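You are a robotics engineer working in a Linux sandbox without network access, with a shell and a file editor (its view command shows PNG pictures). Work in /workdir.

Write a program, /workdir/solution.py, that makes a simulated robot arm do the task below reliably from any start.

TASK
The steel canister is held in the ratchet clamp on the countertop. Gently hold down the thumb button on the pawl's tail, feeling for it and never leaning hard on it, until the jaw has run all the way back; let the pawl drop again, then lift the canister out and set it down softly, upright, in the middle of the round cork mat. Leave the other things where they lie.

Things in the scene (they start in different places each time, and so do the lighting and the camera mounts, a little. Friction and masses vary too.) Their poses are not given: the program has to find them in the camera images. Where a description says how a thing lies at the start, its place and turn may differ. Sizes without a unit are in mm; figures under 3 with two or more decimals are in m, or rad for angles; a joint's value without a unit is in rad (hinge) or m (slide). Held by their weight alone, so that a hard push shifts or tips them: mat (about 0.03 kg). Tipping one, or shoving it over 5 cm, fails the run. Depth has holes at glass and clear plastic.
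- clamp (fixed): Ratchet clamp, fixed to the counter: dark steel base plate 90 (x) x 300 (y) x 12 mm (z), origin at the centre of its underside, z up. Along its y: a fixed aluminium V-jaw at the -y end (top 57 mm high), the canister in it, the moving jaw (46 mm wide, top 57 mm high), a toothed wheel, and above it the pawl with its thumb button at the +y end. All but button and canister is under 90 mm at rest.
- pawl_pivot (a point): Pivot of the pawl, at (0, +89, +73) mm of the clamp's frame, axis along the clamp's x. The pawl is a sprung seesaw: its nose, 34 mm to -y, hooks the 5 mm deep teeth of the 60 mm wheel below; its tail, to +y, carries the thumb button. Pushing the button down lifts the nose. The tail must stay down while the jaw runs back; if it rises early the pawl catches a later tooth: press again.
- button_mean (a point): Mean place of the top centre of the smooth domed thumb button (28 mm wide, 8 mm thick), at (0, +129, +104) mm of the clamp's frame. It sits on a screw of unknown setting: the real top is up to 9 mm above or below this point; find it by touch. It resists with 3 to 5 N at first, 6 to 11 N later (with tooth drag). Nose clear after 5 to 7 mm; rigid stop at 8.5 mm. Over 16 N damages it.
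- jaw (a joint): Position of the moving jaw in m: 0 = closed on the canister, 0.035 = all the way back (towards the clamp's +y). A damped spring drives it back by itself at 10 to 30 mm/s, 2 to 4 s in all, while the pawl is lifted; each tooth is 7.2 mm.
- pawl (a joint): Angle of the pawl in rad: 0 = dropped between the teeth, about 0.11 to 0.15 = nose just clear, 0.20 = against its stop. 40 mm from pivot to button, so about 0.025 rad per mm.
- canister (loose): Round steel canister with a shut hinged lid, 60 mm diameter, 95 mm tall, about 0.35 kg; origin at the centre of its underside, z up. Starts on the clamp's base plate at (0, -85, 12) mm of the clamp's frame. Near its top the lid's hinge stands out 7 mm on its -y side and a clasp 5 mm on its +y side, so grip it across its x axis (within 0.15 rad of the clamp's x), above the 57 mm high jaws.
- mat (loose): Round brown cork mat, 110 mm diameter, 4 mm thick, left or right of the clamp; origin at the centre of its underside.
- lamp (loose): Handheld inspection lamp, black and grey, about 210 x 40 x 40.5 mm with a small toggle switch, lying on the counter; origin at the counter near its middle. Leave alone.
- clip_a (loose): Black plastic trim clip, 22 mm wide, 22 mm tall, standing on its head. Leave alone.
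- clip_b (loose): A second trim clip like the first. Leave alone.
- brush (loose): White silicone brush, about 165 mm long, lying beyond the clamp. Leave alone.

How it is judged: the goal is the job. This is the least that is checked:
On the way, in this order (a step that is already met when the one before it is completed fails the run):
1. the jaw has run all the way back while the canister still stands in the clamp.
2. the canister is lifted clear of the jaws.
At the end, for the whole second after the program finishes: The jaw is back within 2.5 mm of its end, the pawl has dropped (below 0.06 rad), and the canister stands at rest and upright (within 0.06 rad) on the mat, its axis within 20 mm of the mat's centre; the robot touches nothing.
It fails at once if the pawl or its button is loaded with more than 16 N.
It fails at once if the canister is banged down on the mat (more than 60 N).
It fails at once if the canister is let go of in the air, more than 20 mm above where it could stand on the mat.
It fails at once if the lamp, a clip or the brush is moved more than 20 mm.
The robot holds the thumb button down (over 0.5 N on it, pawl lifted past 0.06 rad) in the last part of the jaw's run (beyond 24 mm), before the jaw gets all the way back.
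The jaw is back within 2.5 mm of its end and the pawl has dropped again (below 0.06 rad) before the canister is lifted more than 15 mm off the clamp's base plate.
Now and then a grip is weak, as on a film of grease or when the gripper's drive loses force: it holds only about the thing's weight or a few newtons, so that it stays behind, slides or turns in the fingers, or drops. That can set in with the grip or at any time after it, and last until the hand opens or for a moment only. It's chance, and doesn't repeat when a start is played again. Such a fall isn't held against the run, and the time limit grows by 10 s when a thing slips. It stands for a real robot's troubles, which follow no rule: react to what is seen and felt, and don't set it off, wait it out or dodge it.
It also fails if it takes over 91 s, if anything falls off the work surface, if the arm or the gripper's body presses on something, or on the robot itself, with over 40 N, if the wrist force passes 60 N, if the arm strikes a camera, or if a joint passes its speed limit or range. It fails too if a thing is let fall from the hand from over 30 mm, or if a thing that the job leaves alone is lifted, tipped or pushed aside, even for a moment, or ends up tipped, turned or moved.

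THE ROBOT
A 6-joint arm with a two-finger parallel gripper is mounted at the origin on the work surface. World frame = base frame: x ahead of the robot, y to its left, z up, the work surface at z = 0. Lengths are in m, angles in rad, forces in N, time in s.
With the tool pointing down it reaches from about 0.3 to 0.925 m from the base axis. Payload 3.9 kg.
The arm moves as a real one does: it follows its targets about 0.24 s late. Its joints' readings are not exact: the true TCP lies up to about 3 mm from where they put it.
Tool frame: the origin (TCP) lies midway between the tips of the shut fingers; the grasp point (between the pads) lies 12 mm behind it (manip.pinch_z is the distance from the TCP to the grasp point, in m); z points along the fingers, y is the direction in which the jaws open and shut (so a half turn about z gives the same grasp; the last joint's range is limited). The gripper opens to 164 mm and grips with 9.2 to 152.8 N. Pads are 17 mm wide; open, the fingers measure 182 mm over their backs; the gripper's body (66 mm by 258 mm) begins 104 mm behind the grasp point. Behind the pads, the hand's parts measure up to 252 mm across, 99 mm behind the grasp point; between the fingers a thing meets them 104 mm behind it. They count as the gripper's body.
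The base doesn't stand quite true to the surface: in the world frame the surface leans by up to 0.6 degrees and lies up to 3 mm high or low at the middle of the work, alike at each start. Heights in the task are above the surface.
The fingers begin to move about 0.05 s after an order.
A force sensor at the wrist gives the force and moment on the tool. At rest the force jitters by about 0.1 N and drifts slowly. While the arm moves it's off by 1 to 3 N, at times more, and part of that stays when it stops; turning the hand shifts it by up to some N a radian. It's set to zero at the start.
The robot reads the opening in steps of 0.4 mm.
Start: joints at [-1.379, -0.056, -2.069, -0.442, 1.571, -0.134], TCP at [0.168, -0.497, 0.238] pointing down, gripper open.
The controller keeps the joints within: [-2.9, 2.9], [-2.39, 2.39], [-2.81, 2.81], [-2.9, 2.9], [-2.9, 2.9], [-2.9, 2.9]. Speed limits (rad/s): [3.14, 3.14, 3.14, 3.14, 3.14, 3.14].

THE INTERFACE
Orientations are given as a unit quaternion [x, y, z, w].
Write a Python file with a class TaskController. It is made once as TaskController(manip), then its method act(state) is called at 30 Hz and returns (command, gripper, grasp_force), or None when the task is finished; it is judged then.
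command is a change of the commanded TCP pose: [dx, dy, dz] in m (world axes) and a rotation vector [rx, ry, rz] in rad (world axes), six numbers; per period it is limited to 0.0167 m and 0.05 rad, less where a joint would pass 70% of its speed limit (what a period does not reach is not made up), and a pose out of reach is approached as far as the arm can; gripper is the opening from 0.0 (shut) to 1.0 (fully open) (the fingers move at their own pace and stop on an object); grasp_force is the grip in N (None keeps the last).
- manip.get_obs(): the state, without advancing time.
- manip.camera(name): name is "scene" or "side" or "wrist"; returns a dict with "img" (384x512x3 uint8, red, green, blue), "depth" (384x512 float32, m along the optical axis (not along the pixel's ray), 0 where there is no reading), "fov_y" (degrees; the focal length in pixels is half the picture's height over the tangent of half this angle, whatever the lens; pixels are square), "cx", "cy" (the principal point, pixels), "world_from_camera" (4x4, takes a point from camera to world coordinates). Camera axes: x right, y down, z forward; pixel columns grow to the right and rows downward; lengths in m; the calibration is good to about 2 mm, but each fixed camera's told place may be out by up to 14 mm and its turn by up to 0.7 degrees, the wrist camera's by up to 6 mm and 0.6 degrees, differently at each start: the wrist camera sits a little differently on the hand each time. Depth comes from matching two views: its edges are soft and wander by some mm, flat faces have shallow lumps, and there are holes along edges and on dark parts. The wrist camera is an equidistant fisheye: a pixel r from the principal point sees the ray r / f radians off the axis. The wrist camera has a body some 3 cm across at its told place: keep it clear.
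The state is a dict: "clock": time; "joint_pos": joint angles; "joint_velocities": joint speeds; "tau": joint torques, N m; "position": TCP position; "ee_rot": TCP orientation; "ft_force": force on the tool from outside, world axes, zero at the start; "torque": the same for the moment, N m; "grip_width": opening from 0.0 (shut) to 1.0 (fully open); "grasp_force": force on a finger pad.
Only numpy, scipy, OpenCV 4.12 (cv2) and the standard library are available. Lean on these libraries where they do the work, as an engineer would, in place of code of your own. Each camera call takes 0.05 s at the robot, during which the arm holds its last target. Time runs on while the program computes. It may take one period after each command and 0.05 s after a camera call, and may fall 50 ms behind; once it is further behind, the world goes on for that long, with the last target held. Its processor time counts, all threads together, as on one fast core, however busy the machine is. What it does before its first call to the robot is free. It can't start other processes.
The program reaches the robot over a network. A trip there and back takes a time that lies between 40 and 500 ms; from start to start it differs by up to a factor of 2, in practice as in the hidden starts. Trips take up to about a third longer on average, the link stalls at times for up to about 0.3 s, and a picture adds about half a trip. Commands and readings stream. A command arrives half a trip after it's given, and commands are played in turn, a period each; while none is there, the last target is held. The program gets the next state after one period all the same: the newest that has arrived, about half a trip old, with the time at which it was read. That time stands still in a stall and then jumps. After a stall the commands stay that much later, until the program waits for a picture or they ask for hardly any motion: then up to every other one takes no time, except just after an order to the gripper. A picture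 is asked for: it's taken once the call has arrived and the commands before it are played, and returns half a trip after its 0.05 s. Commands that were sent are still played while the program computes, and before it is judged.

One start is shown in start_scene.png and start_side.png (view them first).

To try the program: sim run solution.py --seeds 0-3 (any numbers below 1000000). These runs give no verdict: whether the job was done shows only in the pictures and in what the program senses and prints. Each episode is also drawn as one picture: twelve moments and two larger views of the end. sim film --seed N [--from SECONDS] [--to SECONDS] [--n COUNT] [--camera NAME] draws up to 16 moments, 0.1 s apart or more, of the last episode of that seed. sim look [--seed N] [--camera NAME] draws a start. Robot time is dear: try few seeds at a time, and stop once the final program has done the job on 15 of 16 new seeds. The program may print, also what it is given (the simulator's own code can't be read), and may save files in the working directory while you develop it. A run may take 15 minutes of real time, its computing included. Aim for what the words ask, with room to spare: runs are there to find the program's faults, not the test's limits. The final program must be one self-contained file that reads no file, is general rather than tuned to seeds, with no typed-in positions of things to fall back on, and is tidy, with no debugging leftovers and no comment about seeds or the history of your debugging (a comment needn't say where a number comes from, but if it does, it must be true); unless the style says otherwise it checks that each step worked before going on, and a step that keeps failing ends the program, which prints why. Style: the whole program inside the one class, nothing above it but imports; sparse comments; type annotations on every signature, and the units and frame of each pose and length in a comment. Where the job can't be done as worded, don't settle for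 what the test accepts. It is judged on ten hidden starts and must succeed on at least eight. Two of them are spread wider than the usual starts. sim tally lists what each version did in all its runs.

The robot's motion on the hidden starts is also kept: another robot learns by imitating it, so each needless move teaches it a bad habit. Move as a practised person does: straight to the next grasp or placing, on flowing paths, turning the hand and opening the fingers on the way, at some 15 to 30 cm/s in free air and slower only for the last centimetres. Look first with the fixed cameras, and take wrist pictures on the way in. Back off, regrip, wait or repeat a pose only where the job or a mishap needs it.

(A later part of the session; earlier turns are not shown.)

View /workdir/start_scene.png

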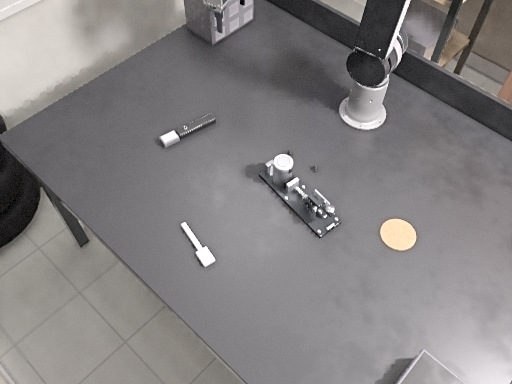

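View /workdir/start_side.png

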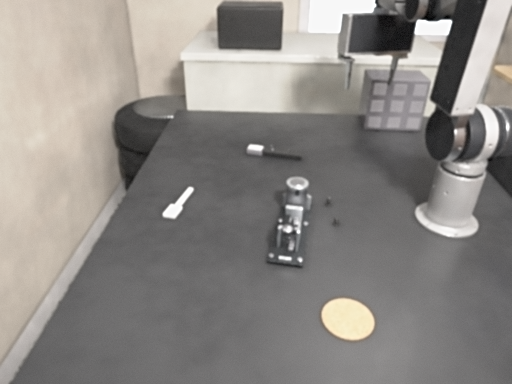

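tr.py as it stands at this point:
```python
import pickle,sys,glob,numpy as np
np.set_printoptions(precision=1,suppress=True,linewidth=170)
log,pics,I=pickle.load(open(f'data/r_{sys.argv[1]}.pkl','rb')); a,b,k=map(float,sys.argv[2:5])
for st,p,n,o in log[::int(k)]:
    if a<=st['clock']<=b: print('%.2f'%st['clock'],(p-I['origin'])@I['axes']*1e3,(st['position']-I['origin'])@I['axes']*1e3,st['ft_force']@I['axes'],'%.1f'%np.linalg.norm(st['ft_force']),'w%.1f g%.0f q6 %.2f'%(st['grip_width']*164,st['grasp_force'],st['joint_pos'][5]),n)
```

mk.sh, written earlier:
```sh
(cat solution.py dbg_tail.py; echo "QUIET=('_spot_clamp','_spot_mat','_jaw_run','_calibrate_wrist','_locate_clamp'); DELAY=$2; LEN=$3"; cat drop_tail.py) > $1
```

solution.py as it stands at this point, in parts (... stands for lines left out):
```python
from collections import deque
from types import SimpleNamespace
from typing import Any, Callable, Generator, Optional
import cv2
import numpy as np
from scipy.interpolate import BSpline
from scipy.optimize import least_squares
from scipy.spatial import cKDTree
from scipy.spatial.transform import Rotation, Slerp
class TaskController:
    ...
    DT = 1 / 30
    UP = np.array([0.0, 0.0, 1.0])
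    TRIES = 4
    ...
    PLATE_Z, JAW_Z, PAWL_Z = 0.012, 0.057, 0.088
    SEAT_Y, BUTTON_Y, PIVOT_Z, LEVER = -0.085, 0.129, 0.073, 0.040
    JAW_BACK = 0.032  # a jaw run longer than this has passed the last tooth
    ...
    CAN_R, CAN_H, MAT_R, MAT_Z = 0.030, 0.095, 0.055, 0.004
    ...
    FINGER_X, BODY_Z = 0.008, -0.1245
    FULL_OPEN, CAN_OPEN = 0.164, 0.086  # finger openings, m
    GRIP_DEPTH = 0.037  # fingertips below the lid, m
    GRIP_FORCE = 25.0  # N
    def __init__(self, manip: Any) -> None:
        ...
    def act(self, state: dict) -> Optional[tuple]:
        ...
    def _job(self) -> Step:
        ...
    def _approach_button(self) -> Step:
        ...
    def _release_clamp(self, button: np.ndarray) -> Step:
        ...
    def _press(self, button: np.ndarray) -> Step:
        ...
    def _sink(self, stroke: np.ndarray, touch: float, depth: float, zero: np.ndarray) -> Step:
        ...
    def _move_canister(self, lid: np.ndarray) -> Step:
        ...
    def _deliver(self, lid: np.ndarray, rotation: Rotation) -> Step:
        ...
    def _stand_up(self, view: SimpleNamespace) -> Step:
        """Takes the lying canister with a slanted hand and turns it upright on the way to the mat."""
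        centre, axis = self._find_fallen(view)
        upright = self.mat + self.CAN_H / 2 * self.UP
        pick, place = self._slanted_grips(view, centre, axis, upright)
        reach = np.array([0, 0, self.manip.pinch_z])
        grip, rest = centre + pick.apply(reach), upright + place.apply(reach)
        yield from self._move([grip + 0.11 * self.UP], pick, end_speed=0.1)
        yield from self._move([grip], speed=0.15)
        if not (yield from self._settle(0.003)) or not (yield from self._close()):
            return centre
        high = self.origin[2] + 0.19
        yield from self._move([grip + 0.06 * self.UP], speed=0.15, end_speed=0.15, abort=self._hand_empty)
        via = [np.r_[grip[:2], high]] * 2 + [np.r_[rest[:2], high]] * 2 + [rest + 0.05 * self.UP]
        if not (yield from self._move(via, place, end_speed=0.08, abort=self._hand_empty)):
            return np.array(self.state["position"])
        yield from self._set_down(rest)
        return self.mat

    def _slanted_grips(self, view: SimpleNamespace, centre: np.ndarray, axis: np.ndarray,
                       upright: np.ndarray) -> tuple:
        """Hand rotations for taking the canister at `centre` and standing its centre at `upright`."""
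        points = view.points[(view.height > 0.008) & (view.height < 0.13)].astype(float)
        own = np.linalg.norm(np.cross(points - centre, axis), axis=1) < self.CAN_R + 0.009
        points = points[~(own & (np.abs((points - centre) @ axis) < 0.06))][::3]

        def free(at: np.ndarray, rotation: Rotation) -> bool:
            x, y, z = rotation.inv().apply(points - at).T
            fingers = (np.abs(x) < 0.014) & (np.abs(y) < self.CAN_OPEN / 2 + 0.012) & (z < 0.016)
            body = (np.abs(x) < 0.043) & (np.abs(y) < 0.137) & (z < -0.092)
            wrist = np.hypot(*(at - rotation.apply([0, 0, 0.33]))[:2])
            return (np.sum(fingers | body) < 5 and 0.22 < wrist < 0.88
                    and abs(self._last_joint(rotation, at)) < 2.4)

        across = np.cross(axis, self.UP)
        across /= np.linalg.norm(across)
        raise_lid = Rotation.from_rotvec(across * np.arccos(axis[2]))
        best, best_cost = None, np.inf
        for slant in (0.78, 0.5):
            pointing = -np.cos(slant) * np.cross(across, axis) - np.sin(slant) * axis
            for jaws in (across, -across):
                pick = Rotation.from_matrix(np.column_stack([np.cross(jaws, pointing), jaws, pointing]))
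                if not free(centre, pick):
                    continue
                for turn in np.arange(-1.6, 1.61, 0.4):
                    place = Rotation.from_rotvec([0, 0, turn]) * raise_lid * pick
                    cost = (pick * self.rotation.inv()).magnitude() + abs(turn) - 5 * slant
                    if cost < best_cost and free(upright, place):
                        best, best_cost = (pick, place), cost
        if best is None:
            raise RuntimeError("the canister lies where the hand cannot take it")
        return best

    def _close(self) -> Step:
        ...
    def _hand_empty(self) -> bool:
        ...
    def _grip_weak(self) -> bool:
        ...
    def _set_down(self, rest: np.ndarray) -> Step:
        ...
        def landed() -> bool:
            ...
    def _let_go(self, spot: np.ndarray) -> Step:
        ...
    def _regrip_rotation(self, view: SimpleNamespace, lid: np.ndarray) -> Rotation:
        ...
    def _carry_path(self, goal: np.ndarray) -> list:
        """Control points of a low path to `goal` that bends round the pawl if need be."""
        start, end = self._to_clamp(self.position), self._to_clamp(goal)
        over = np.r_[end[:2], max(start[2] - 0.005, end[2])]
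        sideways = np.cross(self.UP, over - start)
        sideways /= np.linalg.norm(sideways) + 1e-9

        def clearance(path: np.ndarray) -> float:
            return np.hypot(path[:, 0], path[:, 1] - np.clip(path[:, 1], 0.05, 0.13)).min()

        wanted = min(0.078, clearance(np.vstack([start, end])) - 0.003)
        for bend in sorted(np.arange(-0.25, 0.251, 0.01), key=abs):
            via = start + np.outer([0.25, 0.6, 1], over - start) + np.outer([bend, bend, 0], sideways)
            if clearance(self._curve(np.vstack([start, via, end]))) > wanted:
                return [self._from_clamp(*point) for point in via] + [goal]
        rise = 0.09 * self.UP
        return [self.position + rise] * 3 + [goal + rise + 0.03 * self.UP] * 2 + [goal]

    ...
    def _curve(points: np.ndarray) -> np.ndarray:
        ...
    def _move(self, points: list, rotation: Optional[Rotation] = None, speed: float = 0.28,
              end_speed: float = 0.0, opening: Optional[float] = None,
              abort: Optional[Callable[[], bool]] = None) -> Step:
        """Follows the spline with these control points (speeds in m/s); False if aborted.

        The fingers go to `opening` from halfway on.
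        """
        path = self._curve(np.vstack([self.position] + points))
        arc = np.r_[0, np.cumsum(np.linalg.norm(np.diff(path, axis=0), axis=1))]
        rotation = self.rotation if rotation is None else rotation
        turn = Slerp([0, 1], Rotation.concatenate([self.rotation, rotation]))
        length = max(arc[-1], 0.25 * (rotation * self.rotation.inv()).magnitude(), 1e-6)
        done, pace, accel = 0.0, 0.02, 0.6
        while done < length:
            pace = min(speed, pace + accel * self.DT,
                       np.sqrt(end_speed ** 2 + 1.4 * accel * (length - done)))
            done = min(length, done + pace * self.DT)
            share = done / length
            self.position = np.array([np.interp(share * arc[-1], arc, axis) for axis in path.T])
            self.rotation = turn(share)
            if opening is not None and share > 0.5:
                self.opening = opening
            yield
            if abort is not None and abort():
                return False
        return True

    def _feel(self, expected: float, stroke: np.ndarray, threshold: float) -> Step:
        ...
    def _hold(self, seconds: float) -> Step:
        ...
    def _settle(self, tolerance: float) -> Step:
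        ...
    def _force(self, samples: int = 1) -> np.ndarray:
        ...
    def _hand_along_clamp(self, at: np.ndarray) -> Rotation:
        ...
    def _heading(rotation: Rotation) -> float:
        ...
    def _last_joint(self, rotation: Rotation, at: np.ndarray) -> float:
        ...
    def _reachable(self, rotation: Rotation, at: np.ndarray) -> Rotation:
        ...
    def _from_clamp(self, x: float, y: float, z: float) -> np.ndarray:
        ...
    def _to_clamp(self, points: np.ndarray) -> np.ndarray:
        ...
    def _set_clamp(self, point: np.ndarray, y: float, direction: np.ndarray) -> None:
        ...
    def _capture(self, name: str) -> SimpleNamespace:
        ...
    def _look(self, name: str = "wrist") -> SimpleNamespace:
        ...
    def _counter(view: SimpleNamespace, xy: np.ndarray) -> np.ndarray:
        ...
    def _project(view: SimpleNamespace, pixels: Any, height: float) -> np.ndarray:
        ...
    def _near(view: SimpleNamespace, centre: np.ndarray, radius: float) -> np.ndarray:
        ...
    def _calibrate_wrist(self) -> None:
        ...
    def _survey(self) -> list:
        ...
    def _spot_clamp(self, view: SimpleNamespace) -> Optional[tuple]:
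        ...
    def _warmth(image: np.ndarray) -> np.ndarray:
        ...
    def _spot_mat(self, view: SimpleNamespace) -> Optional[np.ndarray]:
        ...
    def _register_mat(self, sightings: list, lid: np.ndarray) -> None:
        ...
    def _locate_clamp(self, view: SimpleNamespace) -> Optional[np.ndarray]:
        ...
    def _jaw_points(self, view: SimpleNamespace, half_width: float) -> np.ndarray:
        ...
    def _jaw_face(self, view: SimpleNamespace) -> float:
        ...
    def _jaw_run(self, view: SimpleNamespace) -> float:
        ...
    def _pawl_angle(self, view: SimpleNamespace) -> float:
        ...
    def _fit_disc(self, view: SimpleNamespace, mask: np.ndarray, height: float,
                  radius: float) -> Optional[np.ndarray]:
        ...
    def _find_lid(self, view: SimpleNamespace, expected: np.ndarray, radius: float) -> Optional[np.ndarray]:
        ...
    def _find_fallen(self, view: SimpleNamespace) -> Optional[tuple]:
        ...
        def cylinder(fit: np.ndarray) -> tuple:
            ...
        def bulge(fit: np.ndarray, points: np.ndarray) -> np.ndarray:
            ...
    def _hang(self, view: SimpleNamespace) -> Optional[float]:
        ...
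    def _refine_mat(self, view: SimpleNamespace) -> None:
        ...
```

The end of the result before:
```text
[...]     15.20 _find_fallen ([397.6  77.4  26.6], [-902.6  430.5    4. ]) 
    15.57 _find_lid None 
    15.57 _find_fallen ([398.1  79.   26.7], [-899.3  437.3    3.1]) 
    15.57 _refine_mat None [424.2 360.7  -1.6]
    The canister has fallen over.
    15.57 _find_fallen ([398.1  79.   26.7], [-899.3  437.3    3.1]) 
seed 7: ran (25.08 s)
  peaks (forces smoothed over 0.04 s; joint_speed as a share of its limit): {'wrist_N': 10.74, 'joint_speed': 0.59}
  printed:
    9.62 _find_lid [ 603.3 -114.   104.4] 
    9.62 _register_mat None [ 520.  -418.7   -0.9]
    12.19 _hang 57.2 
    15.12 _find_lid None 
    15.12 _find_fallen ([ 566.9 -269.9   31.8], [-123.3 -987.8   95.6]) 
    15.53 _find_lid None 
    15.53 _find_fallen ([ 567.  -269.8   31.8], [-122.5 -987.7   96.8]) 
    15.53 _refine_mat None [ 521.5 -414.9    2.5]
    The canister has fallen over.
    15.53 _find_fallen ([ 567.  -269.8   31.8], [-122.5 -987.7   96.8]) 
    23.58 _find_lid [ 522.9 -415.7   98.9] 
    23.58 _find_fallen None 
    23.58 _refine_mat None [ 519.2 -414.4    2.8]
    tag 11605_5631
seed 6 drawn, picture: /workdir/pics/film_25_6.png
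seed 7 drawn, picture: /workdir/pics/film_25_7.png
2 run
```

```bash
cd /workdir; sim film --seed 6 --from 15.5 --to 18.5 --n 12 --camera side; sim film --seed 7 --from 15.5 --to 25 --n 16 --camera side; ls -t pics | head -3
```

```text
picture: /workdir/pics/part_0_6.png
picture: /workdir/pics/part_1_7.png
part_1_7.png
part_0_6.png
film_25_7.png
```

View /workdir/pics/part_0_6.png

View /workdir/pics/part_1_7.png

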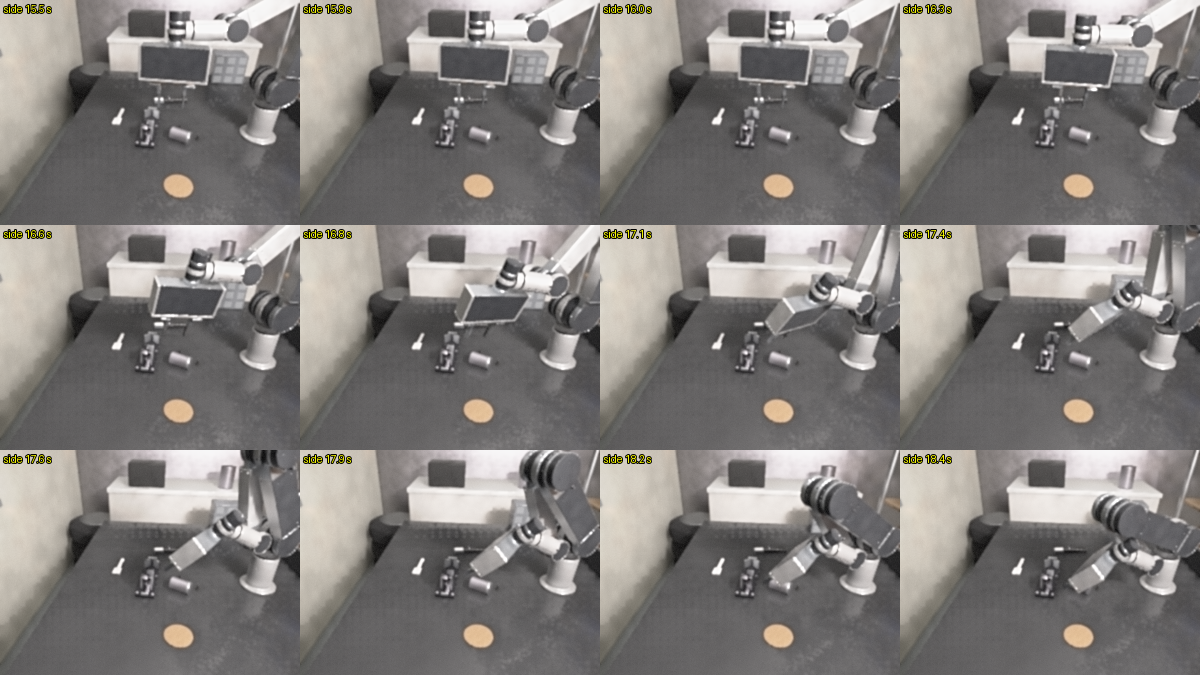

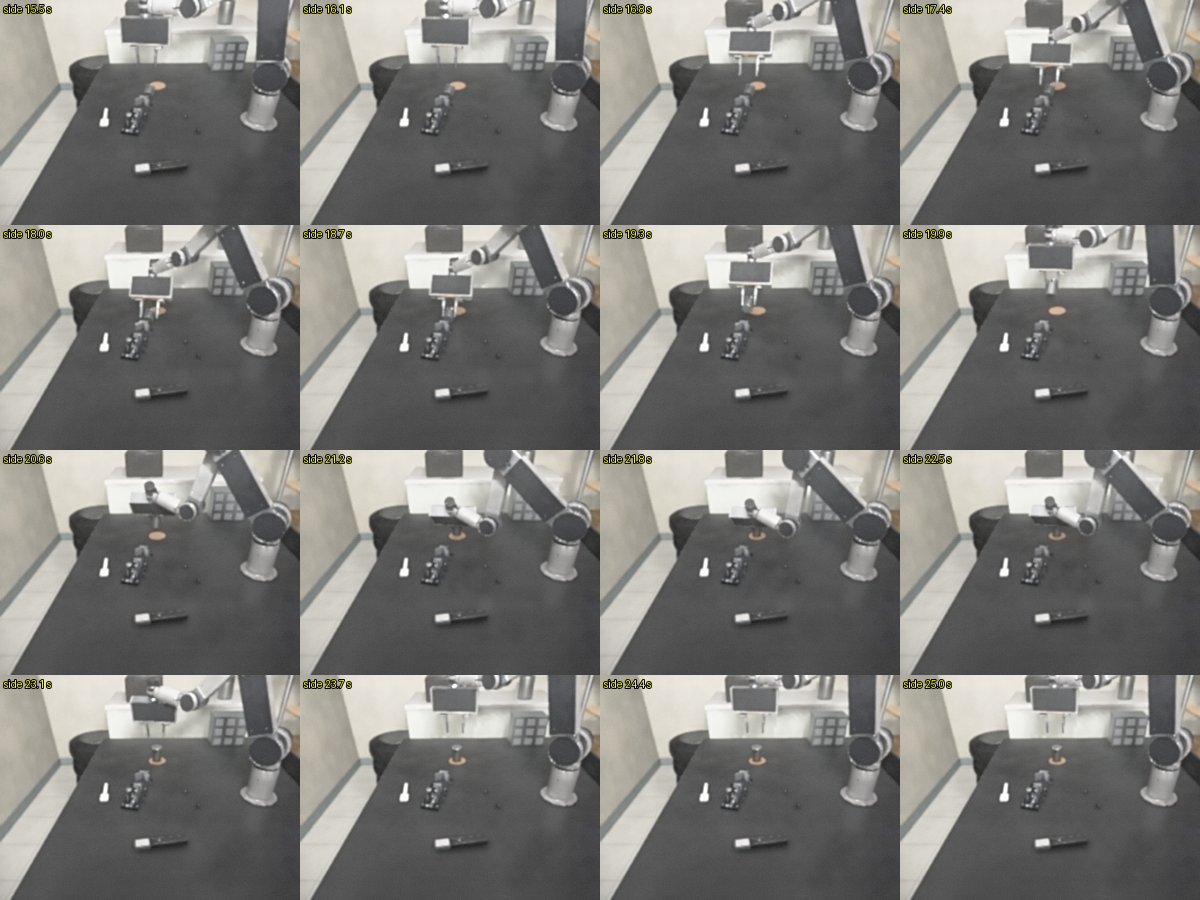

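```bash
cd /workdir; sed -i 's/0.22 < wrist < 0.88/0.29 < wrist < 0.88/; s/max(arc\[-1\], 0.25 \* (rotation/max(arc[-1], 0.35 * (rotation/' solution.py
sh mk.sh d2.py 1.5 7; sh mk.sh d3.py 2.0 7; sim run d2.py --seeds 6; sim run d3.py --seeds 8-9
```

```text
seed 6: ran (23.69 s)
  peaks (forces smoothed over 0.04 s; joint_speed as a share of its limit): {'wrist_N': 31.93, 'joint_speed': 0.7}
  printed:
    10.08 _find_lid [547.7 -83.6 105.5] 
    10.08 _register_mat None [ 4.242e+02  3.607e+02 -1.000e-01]
    12.65 _hang 57.9 
    15.20 _find_lid None 
    15.20 _find_fallen ([397.6  77.4  26.6], [-902.6  430.5    4. ]) 
    15.57 _find_lid None 
    15.57 _find_fallen ([398.1  79.   26.7], [-899.3  437.3    3.1]) 
    15.57 _refine_mat None [424.2 360.7  -1.6]
    The canister has fallen over.
    15.57 _find_fallen ([398.1  79.   26.7], [-899.3  437.3    3.1]) 
    21.83 _find_lid None 
    21.83 _find_fallen ([393.3 112.6  27.1], [-999.9    2.2   11. ]) 
    22.19 _find_lid None 
    22.19 _find_fallen ([393.6 112.9  27.2], [-999.9    3.5   14. ]) 
    22.19 _refine_mat None [421.2 367.6  -0.6]
    The canister has fallen over.
    22.19 _find_fallen ([393.6 112.9  27.2], [-999.9    3.5   14. ]) 
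    Stopped: the canister lies where the hand cannot take it
    tag 11719_5749
seed 6 drawn, picture: /workdir/pics/film_26_6.png
1 run
seed 8: ran (17.96 s)
  peaks (forces smoothed over 0.04 s; joint_speed as a share of its limit): {'wrist_N': 20.35, 'joint_speed': 0.27}
  printed:
    10.05 _find_lid [ 523.6 -130.4  106.2] 
    10.05 _register_mat None [406.6 205.2   0.7]
    12.90 _hang 58.5 
    16.02 _find_lid None 
    16.02 _find_fallen ([329.7 142.8  26.7], [-987.8  155.    12. ]) 
    16.42 _find_lid None 
    16.42 _find_fallen ([329.6 142.7  26.8], [-988.5  151.    11.5]) 
    16.42 _refine_mat None [ 4.068e+02  2.146e+02 -1.000e-01]
    The canister has fallen over.
    16.42 _find_fallen ([329.6 142.7  26.8], [-988.5  151.    11.5]) 
    Stopped: the canister lies where the hand cannot take it
    tag 12063_5777
seed 9: ran (23.87 s)
  peaks (forces smoothed over 0.04 s; joint_speed as a share of its limit): {'wrist_N': 17.26, 'joint_speed': 0.2}
  printed:
    10.07 _find_lid [ 678.6 -169.4  107.5] 
    10.07 _register_mat None [501.8 270.1   1.3]
    12.57 _hang 64.6 
    15.04 _find_lid [ 678.7 -168.5  105.9] 
    15.04 _refine_mat None [501.8 270.1  -4.4]
    The canister is not in the middle of the mat.
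    17.09 _hang 58.4 
    19.56 _hang 58.4 
    19.56 _refine_mat None [502.4 272.8  -0.8]
    22.30 _find_lid [504.  273.3  95. ] 
    22.30 _refine_mat None [ 5.020e+02  2.738e+02 -5.000e-01]
    tag 11710_5851
seed 8 drawn, picture: /workdir/pics/film_28_8.png
seed 9 drawn, picture: /workdir/pics/film_28_9.png
2 run
```

```bash
cd /workdir; sim film --seed 8 --from 14.2 --to 15.4 --n 12 --camera side; python3 tr.py 11719_5749 15.5 21 5 | cut -c1-150
```

View /workdir/pics/part_2_8.png

```text
picture: /workdir/pics/part_2_8.png
15.77 [-106.3  141.7  219.3] [-105.8  141.9  220.4] [0.  0.1 0. ] 0.1 w85.9 g0 q6 1.82 _move_canister/_stand_up/_move
15.93 [-108.6  138.1  215.4] [-105.8  141.8  220.4] [-0.2  0.2 -0.1] 0.2 w85.9 g0 q6 1.82 _move_canister/_stand_up/_move
16.10 [-112.8  131.6  208.1] [-105.9  140.4  219.2] [-0.6  0.3  0.9] 1.1 w85.9 g0 q6 1.81 _move_canister/_stand_up/_move
16.27 [-118.3  123.4  198.8] [-108.6  136.7  214.8] [ 0.9 -0.4 -0.2] 1.0 w85.9 g0 q6 1.76 _move_canister/_stand_up/_move
16.43 [-123.7  115.1  189.6] [-112.7  130.5  207.6] [0.6 0.6 0.1] 0.9 w85.9 g0 q6 1.68 _move_canister/_stand_up/_move
16.59 [-129.1  106.9  180.3] [-117.5  123.3  199.2] [ 1.1  0.3 -0.6] 1.3 w85.9 g0 q6 1.59 _move_canister/_stand_up/_move
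16.77 [-134.5   98.6  171.1] [-122.9  114.8  189.5] [ 0.3 -0.5 -1. ] 1.2 w85.9 g0 q6 1.47 _move_canister/_stand_up/_move
16.93 [-139.9   90.3  161.8] [-128.   106.8  180.8] [-0.1  0.1  1.5] 1.5 w85.9 g0 q6 1.36 _move_canister/_stand_up/_move
17.05 [-145.3   82.1  152.5] [-131.6  101.   174.2] [-0.8 -1.1 -0.1] 1.3 w85.9 g0 q6 1.28 _move_canister/_stand_up/_move
17.27 [-150.7   73.9  143.4] [-138.2   91.1  162.8] [-1.9  0.4 -0.6] 2.0 w85.9 g0 q6 1.13 _move_canister/_stand_up/_move
17.43 [-155.    67.3  136. ] [-141.1   86.7  158.4] [ 0.1  0.8 -0.3] 0.8 w85.9 g0 q6 1.06 _move_canister/_stand_up/_move
17.59 [-157.9   62.9  131. ] [-144.4   80.9  151. ] [-0.3 -0.4 -0.6] 0.8 w85.9 g0 q6 0.96 _move_canister/_stand_up/_move
17.77 [-158.1   62.6  121.4] [-143.4   77.5  147.2] [-0.4  0.4  0.1] 0.6 w85.9 g0 q6 0.84 _move_canister/_stand_up/_move
17.93 [-158.1   62.6   97.7] [-137.9   78.   147.7] [-0.5 -0.8 -0.6] 1.1 w85.9 g0 q6 0.74 _move_canister/_stand_up/_move
18.10 [-158.1   62.6   72.7] [-132.2   79.7  146.8] [-0.3 -0.9  0.6] 1.1 w85.9 g0 q6 0.69 _move_canister/_stand_up/_move
18.27 [-158.1   62.6   47.7] [-127.3   82.2  135.4] [-0.4 -0.7  0.2] 0.9 w85.9 g0 q6 0.68 _move_canister/_stand_up/_move
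18.43 [-158.1   62.6   27.5] [-122.7   84.8  115. ] [-0.1 -0.1  0.1] 0.2 w85.9 g0 q6 0.68 _move_canister/_stand_up/_move
18.60 [-158.1   62.6   20.7] [-120.1   86.2   91. ] [ 0.8  0.5 -0.2] 1.0 w85.9 g0 q6 0.68 _move_canister/_stand_up/_settle
18.77 [-158.1   62.6   20.7] [-121.3   85.9   66.6] [-0.9  0.3 -0.8] 1.3 w85.9 g0 q6 0.68 _move_canister/_stand_up/_settle
18.93 [-158.1   62.6   20.7] [-119.5   82.1   54.4] [-2.2 -8.5 32.9] 34.1 w85.9 g16 q6 0.68 _move_canister/_stand_up/_settle
19.10 [-158.1   62.6   20.7] [-122.6   85.2   43.7] [-0.5 -0.1 -0.2] 0.6 w85.9 g0 q6 0.68 _move_canister/_stand_up/_settle
19.27 [-158.1   62.6   20.7] [-122.4   85.4   42.2] [-0.4  0.1 -0.2] 0.5 w85.9 g0 q6 0.69 _move_canister/_stand_up/_settle
19.43 [-158.1   62.6   20.7] [-122.4   85.6   41.8] [-0.1  0.   0.3] 0.3 w85.9 g0 q6 0.69 _move_canister/_stand_up/_settle
19.60 [-158.1   62.6   20.7] [-122.4   85.7   41.7] [-0.2 -0.1  0.3] 0.4 w85.9 g0 q6 0.69 _move_canister/_stand_up/_settle
19.77 [-158.1   62.6   20.7] [-122.4   85.7   41.6] [-0.3 -0.4  0.1] 0.5 w85.9 g0 q6 0.69 _move_canister/_stand_up/_settle
19.93 [-158.1   62.6   20.7] [-122.4   85.7   41.6] [-0.3 -0.2  0.2] 0.4 w85.9 g0 q6 0.69 _move_canister/_stand_up/_settle
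20.10 [-158.1   62.6   20.7] [-122.4   85.7   41.6] [-0.1 -0.1  0.3] 0.3 w85.9 g0 q6 0.69 _move_canister/_let_go/_hold
20.15 [-158.1   62.6   20.7] [-122.4   85.7   41.5] [-0.2  0.2  0.3] 0.4 w85.9 g0 q6 0.69 _move_canister/_let_go/_hold
20.43 [-158.1   62.6   34. ] [-122.4   85.7   41.5] [-0.3 -0.1  0.3] 0.5 w85.9 g0 q6 0.69 _move_canister/_let_go/_move
20.60 [-158.2   62.6   64. ] [-122.5   86.1   42.1] [-0.9 -0.3 -0.4] 1.0 w85.9 g0 q6 0.69 _move_canister/_let_go/_move
20.77 [-158.5   62.7  108.7] [-122.2   86.5   50.6] [-1.4 -0.3 -0.4] 1.5 w85.9 g0 q6 0.68 _move_canister/_let_go/_move
20.93 [-160.    63.3  155.3] [-120.9   87.    70.7] [-0.7  0.2  0.3] 0.8 w85.9 g0 q6 0.67 _move_canister/_let_go/_move
```

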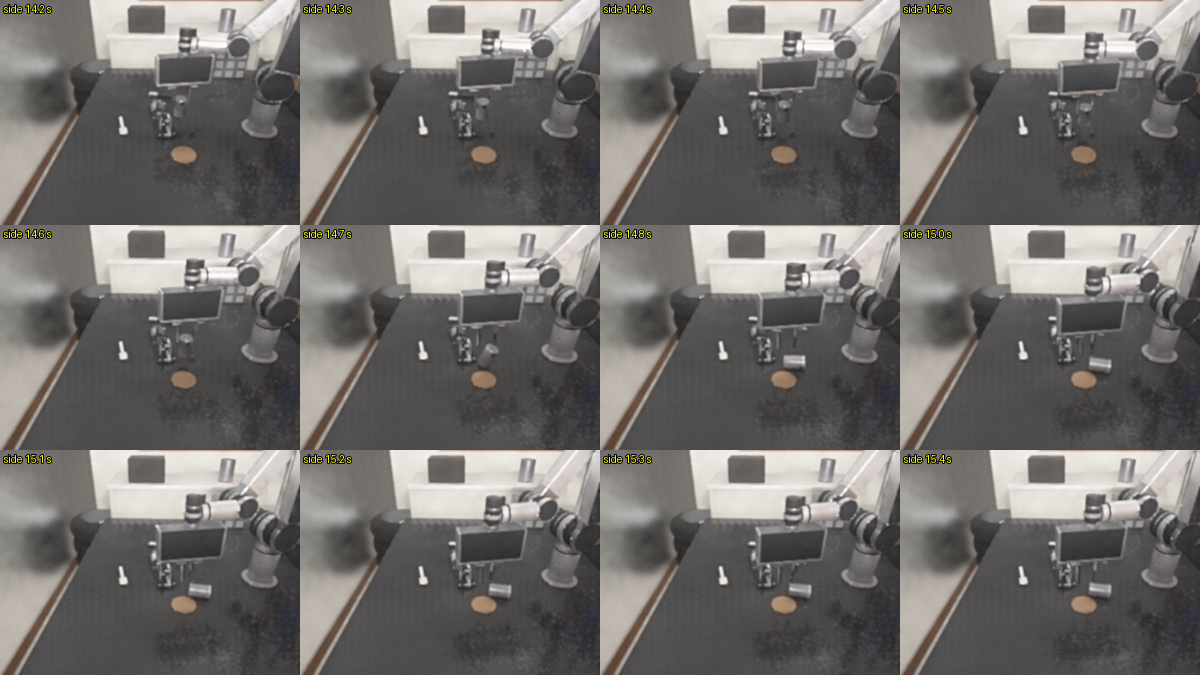

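```bash
cd /workdir; python3 - <<'E'
s=open('solution.py').read()
def rep(a,b,new):
    global s
    i=s.index(a); j=s.index(b,i); s=s[:i]+new+s[j:]
def sub(a,b):
    global s
    assert s.count(a)==1,a
    s=s.replace(a,b)
sub("""        upright = self.mat + self.CAN_H / 2 * self.UP
        pick, place = self._slanted_grips(view, centre, axis, upright)""","""        pick, place, goal = self._plan_stand_up(view, centre, axis)""")
sub("upright + place.apply(reach)","goal + place.apply(reach)")
sub("""pick, end_speed=0.1)
        yield from self._move([grip], speed=0.15)""","""pick)
        if not (yield from self._settle(0.008)):
            raise RuntimeError("the arm does not reach the fallen canister")
        yield from self._move([grip], speed=0.15)""")
rep("    def _slanted_grips(","        points = view.points[(view.height > 0.008)",'''    def _plan_stand_up(self, view: SimpleNamespace, centre: np.ndarray, axis: np.ndarray) -> tuple:
        """The hand's rotation at the grip and at the mat, and the goal of the canister's centre.

        Where a slanted hand has no room, the plan is to lay the canister on the mat first.
        """
''')
sub("0.29 < wrist < 0.88","0.33 < wrist < 0.88")
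rep("        raise_lid = ","        if best is None:",'''        raise_lid = Rotation.from_rotvec(across * np.arccos(axis[2]))
        outward = self.mat / np.linalg.norm(self.mat)
        best, best_cost = None, np.inf
        for slant in (0.78, 0.5, 0.0):
            pointing = -np.cos(slant) * np.cross(across, axis) - np.sin(slant) * axis
            tip = raise_lid if slant else Rotation.identity()
            goal = self.mat + (self.CAN_H / 2 if slant else self.CAN_R + 0.003) * self.UP
            for jaws in (across, -across):
                pick = Rotation.from_matrix(np.column_stack([np.cross(jaws, pointing), jaws, pointing]))
                if not free(centre, pick):
                    continue
                for turn in np.arange(-2.0, 2.01, 0.4):
                    change = Rotation.from_rotvec([0, 0, turn]) * tip
                    cost = (pick * self.rotation.inv()).magnitude() + abs(turn) - 12 * slant
                    cost += 5 * abs(change.apply(axis) @ outward)
                    if cost < best_cost and free(goal, change * pick):
                        best, best_cost = (pick, change * pick, goal), cost
''')
sub("wanted = min(0.078,","wanted = min(0.085,")
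sub("""wrist = np.hypot(*(at - rotation.apply([0, 0, 0.33]))[:2])
            return (np.sum(fingers | body) < 5 and 0.33 < wrist < 0.88""","""wrist = np.hypot(*(at - rotation.apply([0, 0, 0.33]))[:2])  # from the base axis
            return (np.sum(fingers | body) < 5 and 0.32 < wrist < 0.88""")
open('solution.py','w').write(s)
E
sh mk.sh d2.py 1.5 7; sh mk.sh d3.py 1.85 7; sim run d2.py --seeds 6; sim run d3.py --seeds 8-9
```

```text
seed 6: ran (31.18 s)
  peaks (forces smoothed over 0.04 s; joint_speed as a share of its limit): {'wrist_N': 13.18, 'joint_speed': 0.36}
  printed:
    10.08 _find_lid [547.7 -83.6 105.5] 
    10.08 _register_mat None [ 4.242e+02  3.607e+02 -1.000e-01]
    12.65 _hang 57.9 
    15.20 _find_lid None 
    15.20 _find_fallen ([392.8  77.4  26.6], [-923.6  383.5    2.5]) 
    15.57 _find_lid None 
    15.57 _find_fallen ([392.7  77.5  26.7], [-922.6  385.7    6.4]) 
    15.57 _refine_mat None [424.2 360.7  -1.5]
    The canister has fallen over.
    15.57 _find_fallen ([392.7  77.5  26.7], [-922.6  385.7    6.4]) 
    25.86 _find_lid None 
    27.11 _find_lid None 
    27.11 _find_fallen None 
    27.48 _find_lid None 
    27.48 _find_fallen None 
    27.84 _find_lid None 
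    27.84 _find_fallen None 
    28.20 _find_lid None 
    28.20 _find_fallen None 
    28.57 _find_lid None 
    28.57 _find_fallen None 
    28.93 _find_lid None 
    28.93 _find_fallen None 
    29.30 _find_lid None 
    29.30 _find_fallen None 
    29.68 _find_lid None 
    29.68 _find_fallen None 
    Stopped: the canister is out of sight or lies on the clamp
    tag 11719_5749
seed 6 drawn, picture: /workdir/pics/film_29_6.png
1 run
seed 8: ran (17.95 s)
  peaks (forces smoothed over 0.04 s; joint_speed as a share of its limit): {'wrist_N': 20.35, 'joint_speed': 0.27}
  printed:
    10.05 _find_lid [ 523.6 -130.4  106.2] 
    10.05 _register_mat None [406.6 205.2   0.7]
    12.90 _hang 58.5 
    15.98 _find_lid None 
    15.98 _find_fallen ([289.6 111.7  27.2], [-787.5  616.3    9.5]) 
    16.39 _find_lid None 
    16.39 _find_fallen ([289.7 111.6  27.2], [-791.8  610.7    9.2]) 
    16.39 _refine_mat None [ 4.067e+02  2.144e+02 -1.000e-01]
    The canister has fallen over.
    16.39 _find_fallen ([289.7 111.6  27.2], [-791.8  610.7    9.2]) 
    Stopped: the canister lies where the hand cannot take it
    tag 12063_5777
seed 9: ran (38.97 s)
  peaks (forces smoothed over 0.04 s; joint_speed as a share of its limit): {'wrist_N': 16.25, 'joint_speed': 0.33}
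  printed:
    10.07 _find_lid [ 678.6 -169.4  107.5] 
    10.07 _register_mat None [501.8 270.1   1.3]
    12.57 _hang 59.9 
    15.41 _find_lid None 
    15.41 _find_fallen ([428.6  63.5  28.5], [-992.9  118.8    7. ]) 
    15.76 _find_lid None 
    15.76 _find_fallen ([428.2  63.8  28.5], [-992.9  118.9    6.7]) 
    15.76 _refine_mat None [501.3 271.7  -0.7]
    The canister has fallen over.
    15.76 _find_fallen ([428.2  63.8  28.5], [-992.9  118.9    6.7]) 
    25.38 _find_lid None 
    26.62 _find_lid None 
    26.62 _find_fallen ([502.2 271.6  30.1], [-606.9  794.8   -5.8]) 
    26.97 _find_lid None 
    26.97 _find_fallen ([502.  272.   30.2], [-606.2  795.3   -6. ]) 
    26.97 _refine_mat None [5.048e+02 2.763e+02 4.000e-01]
    The canister has fallen over.
    26.97 _find_fallen ([502.  272.   30.2], [-606.2  795.3   -6. ]) 
    37.42 _find_lid [506.1 277.8  95.9] 
    37.42 _find_fallen None 
    37.42 _refine_mat None [5.039e+02 2.741e+02 4.000e-01]
    tag 11710_5851
seed 8 drawn, picture: /workdir/pics/film_31_8.png
seed 9 drawn, picture: /workdir/pics/film_31_9.png
2 run
```

View /workdir/pics/film_29_6.png

```bash
cd /workdir; python3 tr.py 11719_5749 19 26 6 | cut -c1-150; sim film --seed 9 --from 13.6 --to 14.7 --n 12 --camera side
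```

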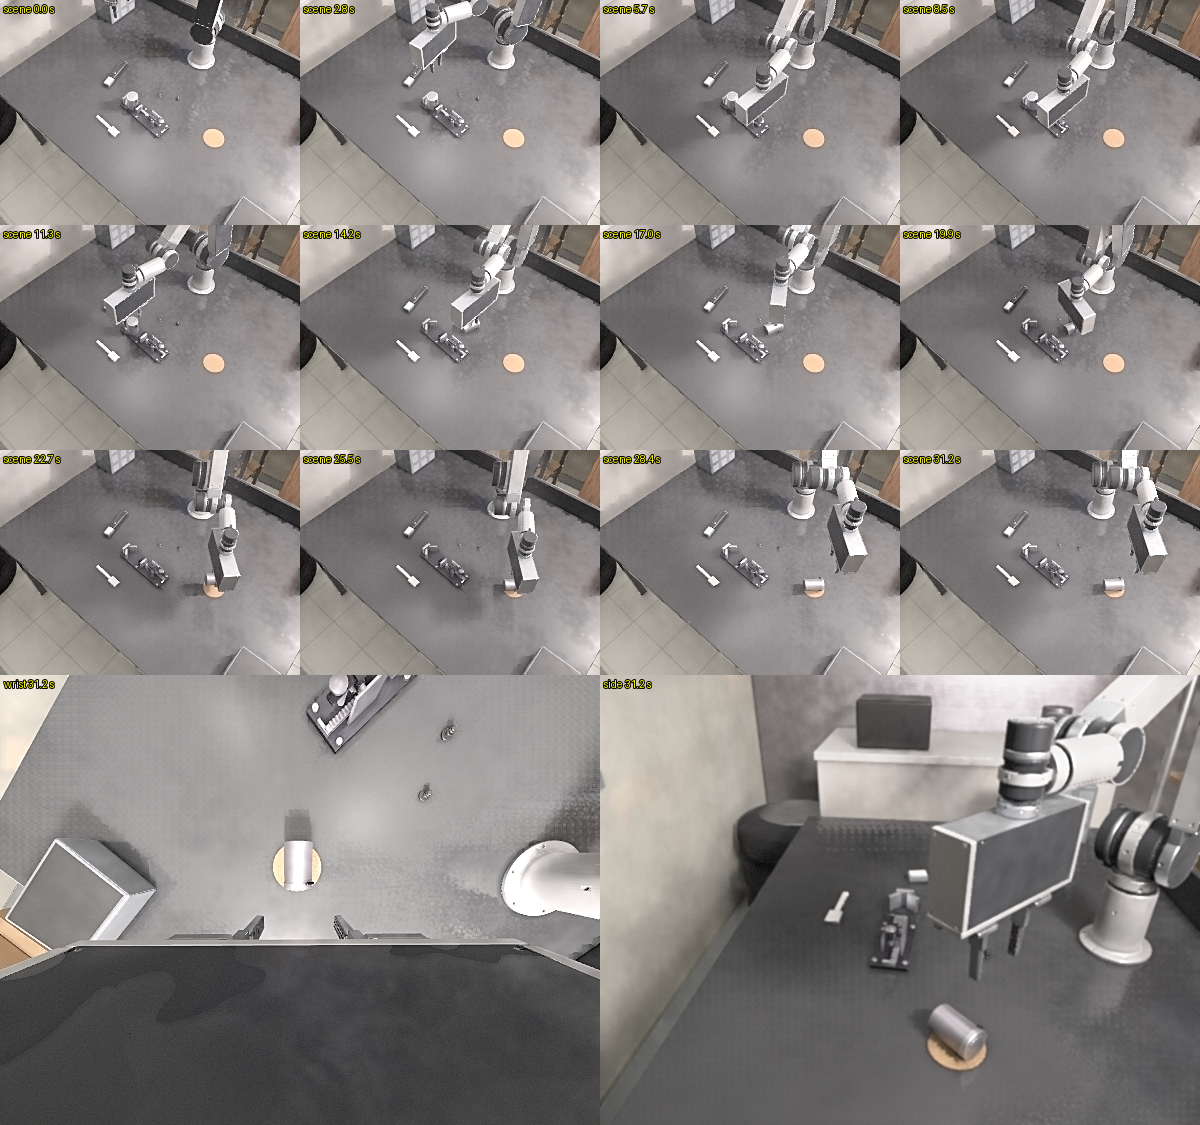

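```text
19.10 [-168.6   62.7   19.3] [-167.9   62.3   30.1] [-1.  -0.4 -0.4] 1.1 w85.9 g0 q6 0.41 _move_canister/_stand_up/_settle
19.29 [-168.6   62.7   19.3] [-168.3   62.3   21.9] [-1.   0.3 -0.1] 1.0 w85.9 g0 q6 0.41 _move_canister/_stand_up/_close
19.50 [-168.6   62.7   19.3] [-168.3   62.3   20.3] [-0.7  0.1  0.2] 0.7 w80.8 g0 q6 0.41 _move_canister/_stand_up/_close
19.70 [-168.6   62.7   22.6] [-168.3   62.3   20. ] [-1.6 -0.6  2.6] 3.1 w59.7 g25 q6 0.41 _move_canister/_stand_up/_move
19.90 [-168.6   62.7   47.3] [-168.7   62.3   20.1] [-0.2  0.  -4.1] 4.1 w59.7 g25 q6 0.41 _move_canister/_stand_up/_move
20.10 [-168.6   62.7   77.3] [-170.1   62.2   30.8] [-0.6 -0.4 -4.1] 4.2 w59.7 g25 q6 0.41 _move_canister/_stand_up/_move
20.15 [-168.6   62.7   92.6] [-169.9   62.2   36.2] [-0.6  0.7 -3.2] 3.3 w59.7 g25 q6 0.41 _move_canister/_stand_up/_move
20.50 [-168.6   63.   130.6] [-169.4   62.2   72.6] [-1.2  0.1 -2.7] 2.9 w59.7 g25 q6 0.41 _move_canister/_stand_up/_move
20.70 [-168.3   73.8  183.7] [-169.8   62.2   84.3] [-1.1 -0.4 -4.1] 4.3 w59.7 g25 q6 0.42 _move_canister/_stand_up/_move
20.89 [-166.6  128.5  190. ] [-169.2   62.2  109.7] [-1.3  0.  -3.9] 4.2 w59.7 g25 q6 0.44 _move_canister/_stand_up/_move
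21.10 [-164.9  184.5  190. ] [-167.1   68.1  156. ] [ 0.9 -3.3 -0.9] 3.5 w59.7 g25 q6 0.49 _move_canister/_stand_up/_move
21.30 [-163.2  240.4  190. ] [-166.   103.4  182.8] [-0.6 -0.3 -2.9] 2.9 w59.7 g25 q6 0.62 _move_canister/_stand_up/_move
21.50 [-161.5  296.4  190. ] [-165.2  154.6  188.5] [ 0.4  0.2 -4.1] 4.1 w59.7 g25 q6 0.79 _move_canister/_stand_up/_move
21.69 [-160.1  343.2  170.8] [-163.5  207.3  189.7] [-0.3  1.6 -2.1] 2.6 w59.7 g25 q6 0.94 _move_canister/_stand_up/_move
21.90 [-160.   347.4  119.5] [-161.6  265.3  190. ] [-1.   1.2 -2.1] 2.6 w59.7 g25 q6 1.09 _move_canister/_stand_up/_move
22.10 [-160.   347.6   84.6] [-159.6  317.6  181.8] [-0.8  2.2 -1. ] 2.5 w59.7 g25 q6 1.22 _move_canister/_stand_up/_move
22.30 [-160.   347.6   68.1] [-158.6  341.1  143.3] [-1.8  1.5 -3.4] 4.1 w59.7 g25 q6 1.30 _move_canister/_stand_up/_set_down/_move
22.50 [-160.   347.6   48.1] [-159.   345.9  103.1] [-0.1  0.2 -4.8] 4.8 w59.7 g25 q6 1.34 _move_canister/_stand_up/_set_down/_move
22.69 [-160.   347.6   30.7] [-159.4  346.5   78.9] [-0.8  1.3 -4.3] 4.5 w59.7 g25 q6 1.36 _move_canister/_stand_up/_set_down/_move
22.90 [-160.   347.6   28.6] [-159.3  346.8   58.7] [-0.3  1.1 -3.2] 3.4 w59.7 g25 q6 1.37 _move_canister/_stand_up/_set_down/_feel
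23.10 [-160.   347.6   28.6] [-159.4  346.7   40.1] [-0.8 -0.1 -4. ] 4.1 w59.7 g25 q6 1.37 _move_canister/_stand_up/_set_down/_feel
23.29 [-160.   347.6   28.2] [-159.8  347.    31.5] [-0.5 -0.1 -4.2] 4.2 w59.7 g25 q6 1.37 _move_canister/_stand_up/_set_down/_feel
23.50 [-160.   347.6   26.8] [-159.8  347.3   29.6] [-1.   0.1 -3.3] 3.5 w59.7 g25 q6 1.37 _move_canister/_stand_up/_set_down/_feel
23.70 [-160.   347.6   25.4] [-159.8  347.3   28.2] [-0.6 -0.1 -3. ] 3.1 w59.7 g25 q6 1.37 _move_canister/_stand_up/_set_down/_feel
23.90 [-160.   347.6   24. ] [-159.9  347.2   26.8] [-0.5 -0.1 -3.7] 3.7 w59.7 g25 q6 1.37 _move_canister/_stand_up/_set_down/_feel
24.10 [-160.   347.6   22.6] [-159.9  347.2   25.4] [-0.  -0.1 -3.4] 3.4 w59.7 g25 q6 1.37 _move_canister/_stand_up/_set_down/_feel
24.30 [-160.   347.6   21.2] [-159.8  347.2   24. ] [-0.1 -0.2 -3.3] 3.3 w59.7 g25 q6 1.37 _move_canister/_stand_up/_set_down/_feel
24.50 [-160.   347.6   19.8] [-159.8  347.2   22.6] [-0.4 -0.3 -3.4] 3.5 w59.7 g25 q6 1.37 _move_canister/_stand_up/_set_down/_feel
24.70 [-160.   347.6   18.4] [-159.8  347.2   21.3] [-2.3 -1.   0.9] 2.7 w59.7 g25 q6 1.37 _move_canister/_stand_up/_set_down/_feel
24.90 [-160.   347.6   20.7] [-159.   347.8   20.9] [-0.  -0.1 -0.4] 0.4 w61.3 g0 q6 1.37 _move_canister/_let_go/_hold
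25.10 [-160.   347.6   38.7] [-159.9  347.2   20.3] [-0.1  0.4  0.1] 0.5 w83.9 g0 q6 1.37 _move_canister/_let_go/_move
25.30 [-160.   347.6   80.6] [-160.9  346.3   26.4] [-0.4 -0.2 -0.8] 1.0 w85.9 g0 q6 1.37 _move_canister/_let_go/_move
25.50 [-160.   347.6  121.7] [-160.3  346.8   52.5] [-0.1 -0.3 -0.9] 0.9 w85.9 g0 q6 1.37 _move_canister/_let_go/_move
25.70 [-160.   347.6  145.1] [-159.5  347.5   93.2] [-1.2  0.1  1. ] 1.6 w85.9 g0 q6 1.37 _move_canister/_let_go/_move
picture: /workdir/pics/part_3_9.png
```

View /workdir/pics/part_3_9.png

```bash
cd /workdir; python3 tr.py 11710_5851 12.8 14.6 2 | cut -c1-150
```

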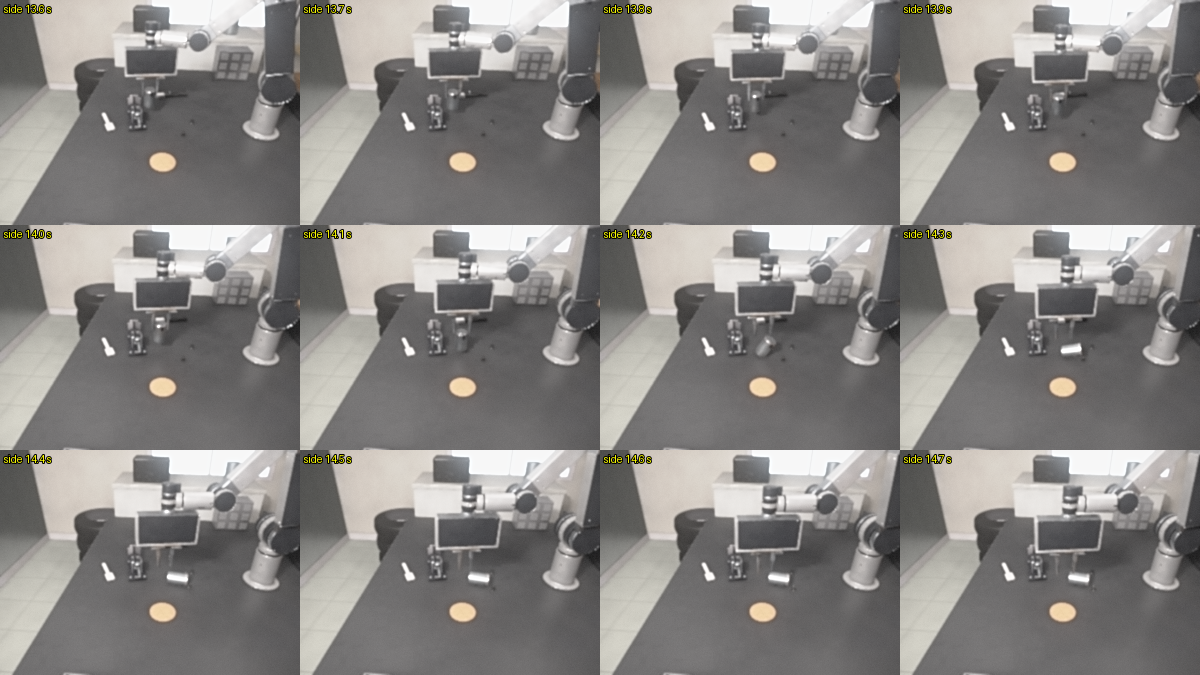

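```text
12.84 [ -9.5 -71.9 128.9] [  0.6 -81.9 125.3] [ 0.3 -0.4 -2.3] 2.3 w59.7 g25 q6 1.03 _move_canister/_deliver/_move
12.91 [-16.7 -65.  128.8] [  0.1 -81.4 127.1] [-0.5 -0.3 -3.6] 3.6 w59.7 g25 q6 1.03 _move_canister/_deliver/_move
12.97 [-25.7 -56.  128.7] [ -0.6 -80.5 128.8] [ 1.1 -1.2 -1.6] 2.3 w59.7 g25 q6 1.03 _move_canister/_deliver/_move
13.03 [-36.2 -44.9 128.6] [ -3.2 -78.2 129.1] [ 0.8 -0.6 -3. ] 3.2 w59.7 g25 q6 1.03 _move_canister/_deliver/_move
13.11 [-48.2 -31.4 128.4] [ -8.1 -73.6 129.1] [ 0.4 -1.5 -2.8] 3.2 w59.7 g25 q6 1.03 _move_canister/_deliver/_move
13.18 [-59.9 -16.9 128.2] [-14.1 -67.8 129.1] [-0.7 -2.3 -2.7] 3.6 w59.7 g25 q6 1.04 _move_canister/_deliver/_move
13.24 [-70.9  -1.9 128. ] [-21.6 -60.1 129.2] [ 0.5 -2.7 -2.5] 3.7 w59.7 g25 q6 1.04 _move_canister/_deliver/_move
13.31 [-81.1  13.8 127.9] [-30.6 -50.4 129.3] [ 0.3 -2.3 -2.5] 3.4 w59.7 g25 q6 1.05 _move_canister/_deliver/_move
13.38 [-90.2  30.  127.7] [-40.6 -38.9 129.3] [-0.6 -1.4 -3.1] 3.5 w59.7 g25 q6 1.05 _move_canister/_deliver/_move
13.43 [-98.3  46.9 127.5] [-49.8 -27.7 129.2] [-2.  -0.3 -2.7] 3.4 w59.7 g25 q6 1.06 _move_canister/_deliver/_move
13.51 [-105.1   64.3  127.3] [-61.5 -11.9 129.2] [-0.4 -0.3 -3.6] 3.6 w59.7 g25 q6 1.08 _move_canister/_deliver/_move
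13.57 [-110.6   82.1  127.1] [-71.6   3.  129.1] [-0.7  0.6 -3.7] 3.8 w59.7 g25 q6 1.09 _move_canister/_deliver/_move
13.63 [-114.8  100.3  126.9] [-79.8  16.7 129. ] [ 0.  -0.4 -2.6] 2.6 w59.7 g25 q6 1.10 _move_canister/_deliver/_move
13.70 [-117.6  118.7  126.7] [-88.4  32.9 128.8] [-0.   0.2 -3.3] 3.3 w59.7 g25 q6 1.12 _move_canister/_deliver/_move
13.78 [-119.3  137.3  126.5] [-96.9  51.9 128.6] [-1.1  0.5 -1.9] 2.3 w59.7 g25 q6 1.15 _move_canister/_deliver/_move
13.84 [-119.9  156.   126.3] [-103.1   69.3  128.3] [-1.  -0.1 -3.7] 3.8 w59.7 g25 q6 1.17 _move_canister/_deliver/_move
13.91 [-119.6  174.6  126.1] [-108.1   87.1  128.1] [-1.3 -1.3 -2. ] 2.7 w59.7 g25 q6 1.20 _move_canister/_deliver/_move
13.97 [-118.6  193.3  125.9] [-111.6  102.8  127.9] [ 0.  -1.1 -2.6] 2.8 w59.7 g25 q6 1.22 _move_canister/_deliver/_move
14.04 [-117.   211.9  125.7] [-114.6  123.3  127.6] [-1.3  0.8  0. ] 1.5 w60.5 g0 q6 1.26 _move_canister/_deliver/_move
14.11 [-115.   230.4  125.4] [-115.8  141.6  127.7] [-0.7  1.4  0.8] 1.8 w62.1 g0 q6 1.29 _move_canister/_deliver/_move
14.18 [-112.5  248.9  125.1] [-116.4  160.   127.5] [-1.5 -0.5  0.3] 1.6 w62.5 g0 q6 1.33 _move_canister/_deliver/_move
14.24 [-109.7  267.4  124.6] [-116.2  178.4  127.3] [-1.6 -0.1 -0.5] 1.7 w62.5 g0 q6 1.36 _move_canister/_deliver/_move
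14.31 [-106.6  285.8  123.8] [-115.3  196.9  127.2] [-0.3  0.6 -0. ] 0.7 w58.5 g0 q6 1.40 _move_canister/_deliver/_move
14.38 [-105.   294.9  124.7] [-114.5  215.4  126.7] [ 0.4 -0.3 -1.3] 1.4 w49.7 g0 q6 1.43 _move_canister/_let_go/_move
14.44 [-105.   294.9  129.4] [-112.9  233.8  126.2] [ 0.3  0.2 -0.1] 0.4 w40.2 g0 q6 1.47 _move_canister/_let_go/_move
14.50 [-105.   294.9  136.7] [-110.8  249.9  125.9] [-0.3  0.3 -1.4] 1.5 w33.0 g0 q6 1.50 _move_canister/_let_go/_move
14.57 [-105.   294.9  146.7] [-108.5  266.3  125.8] [ 1.7  2.5 -0.8] 3.1 w39.0 g0 q6 1.53 _move_canister/_let_go/_move
```

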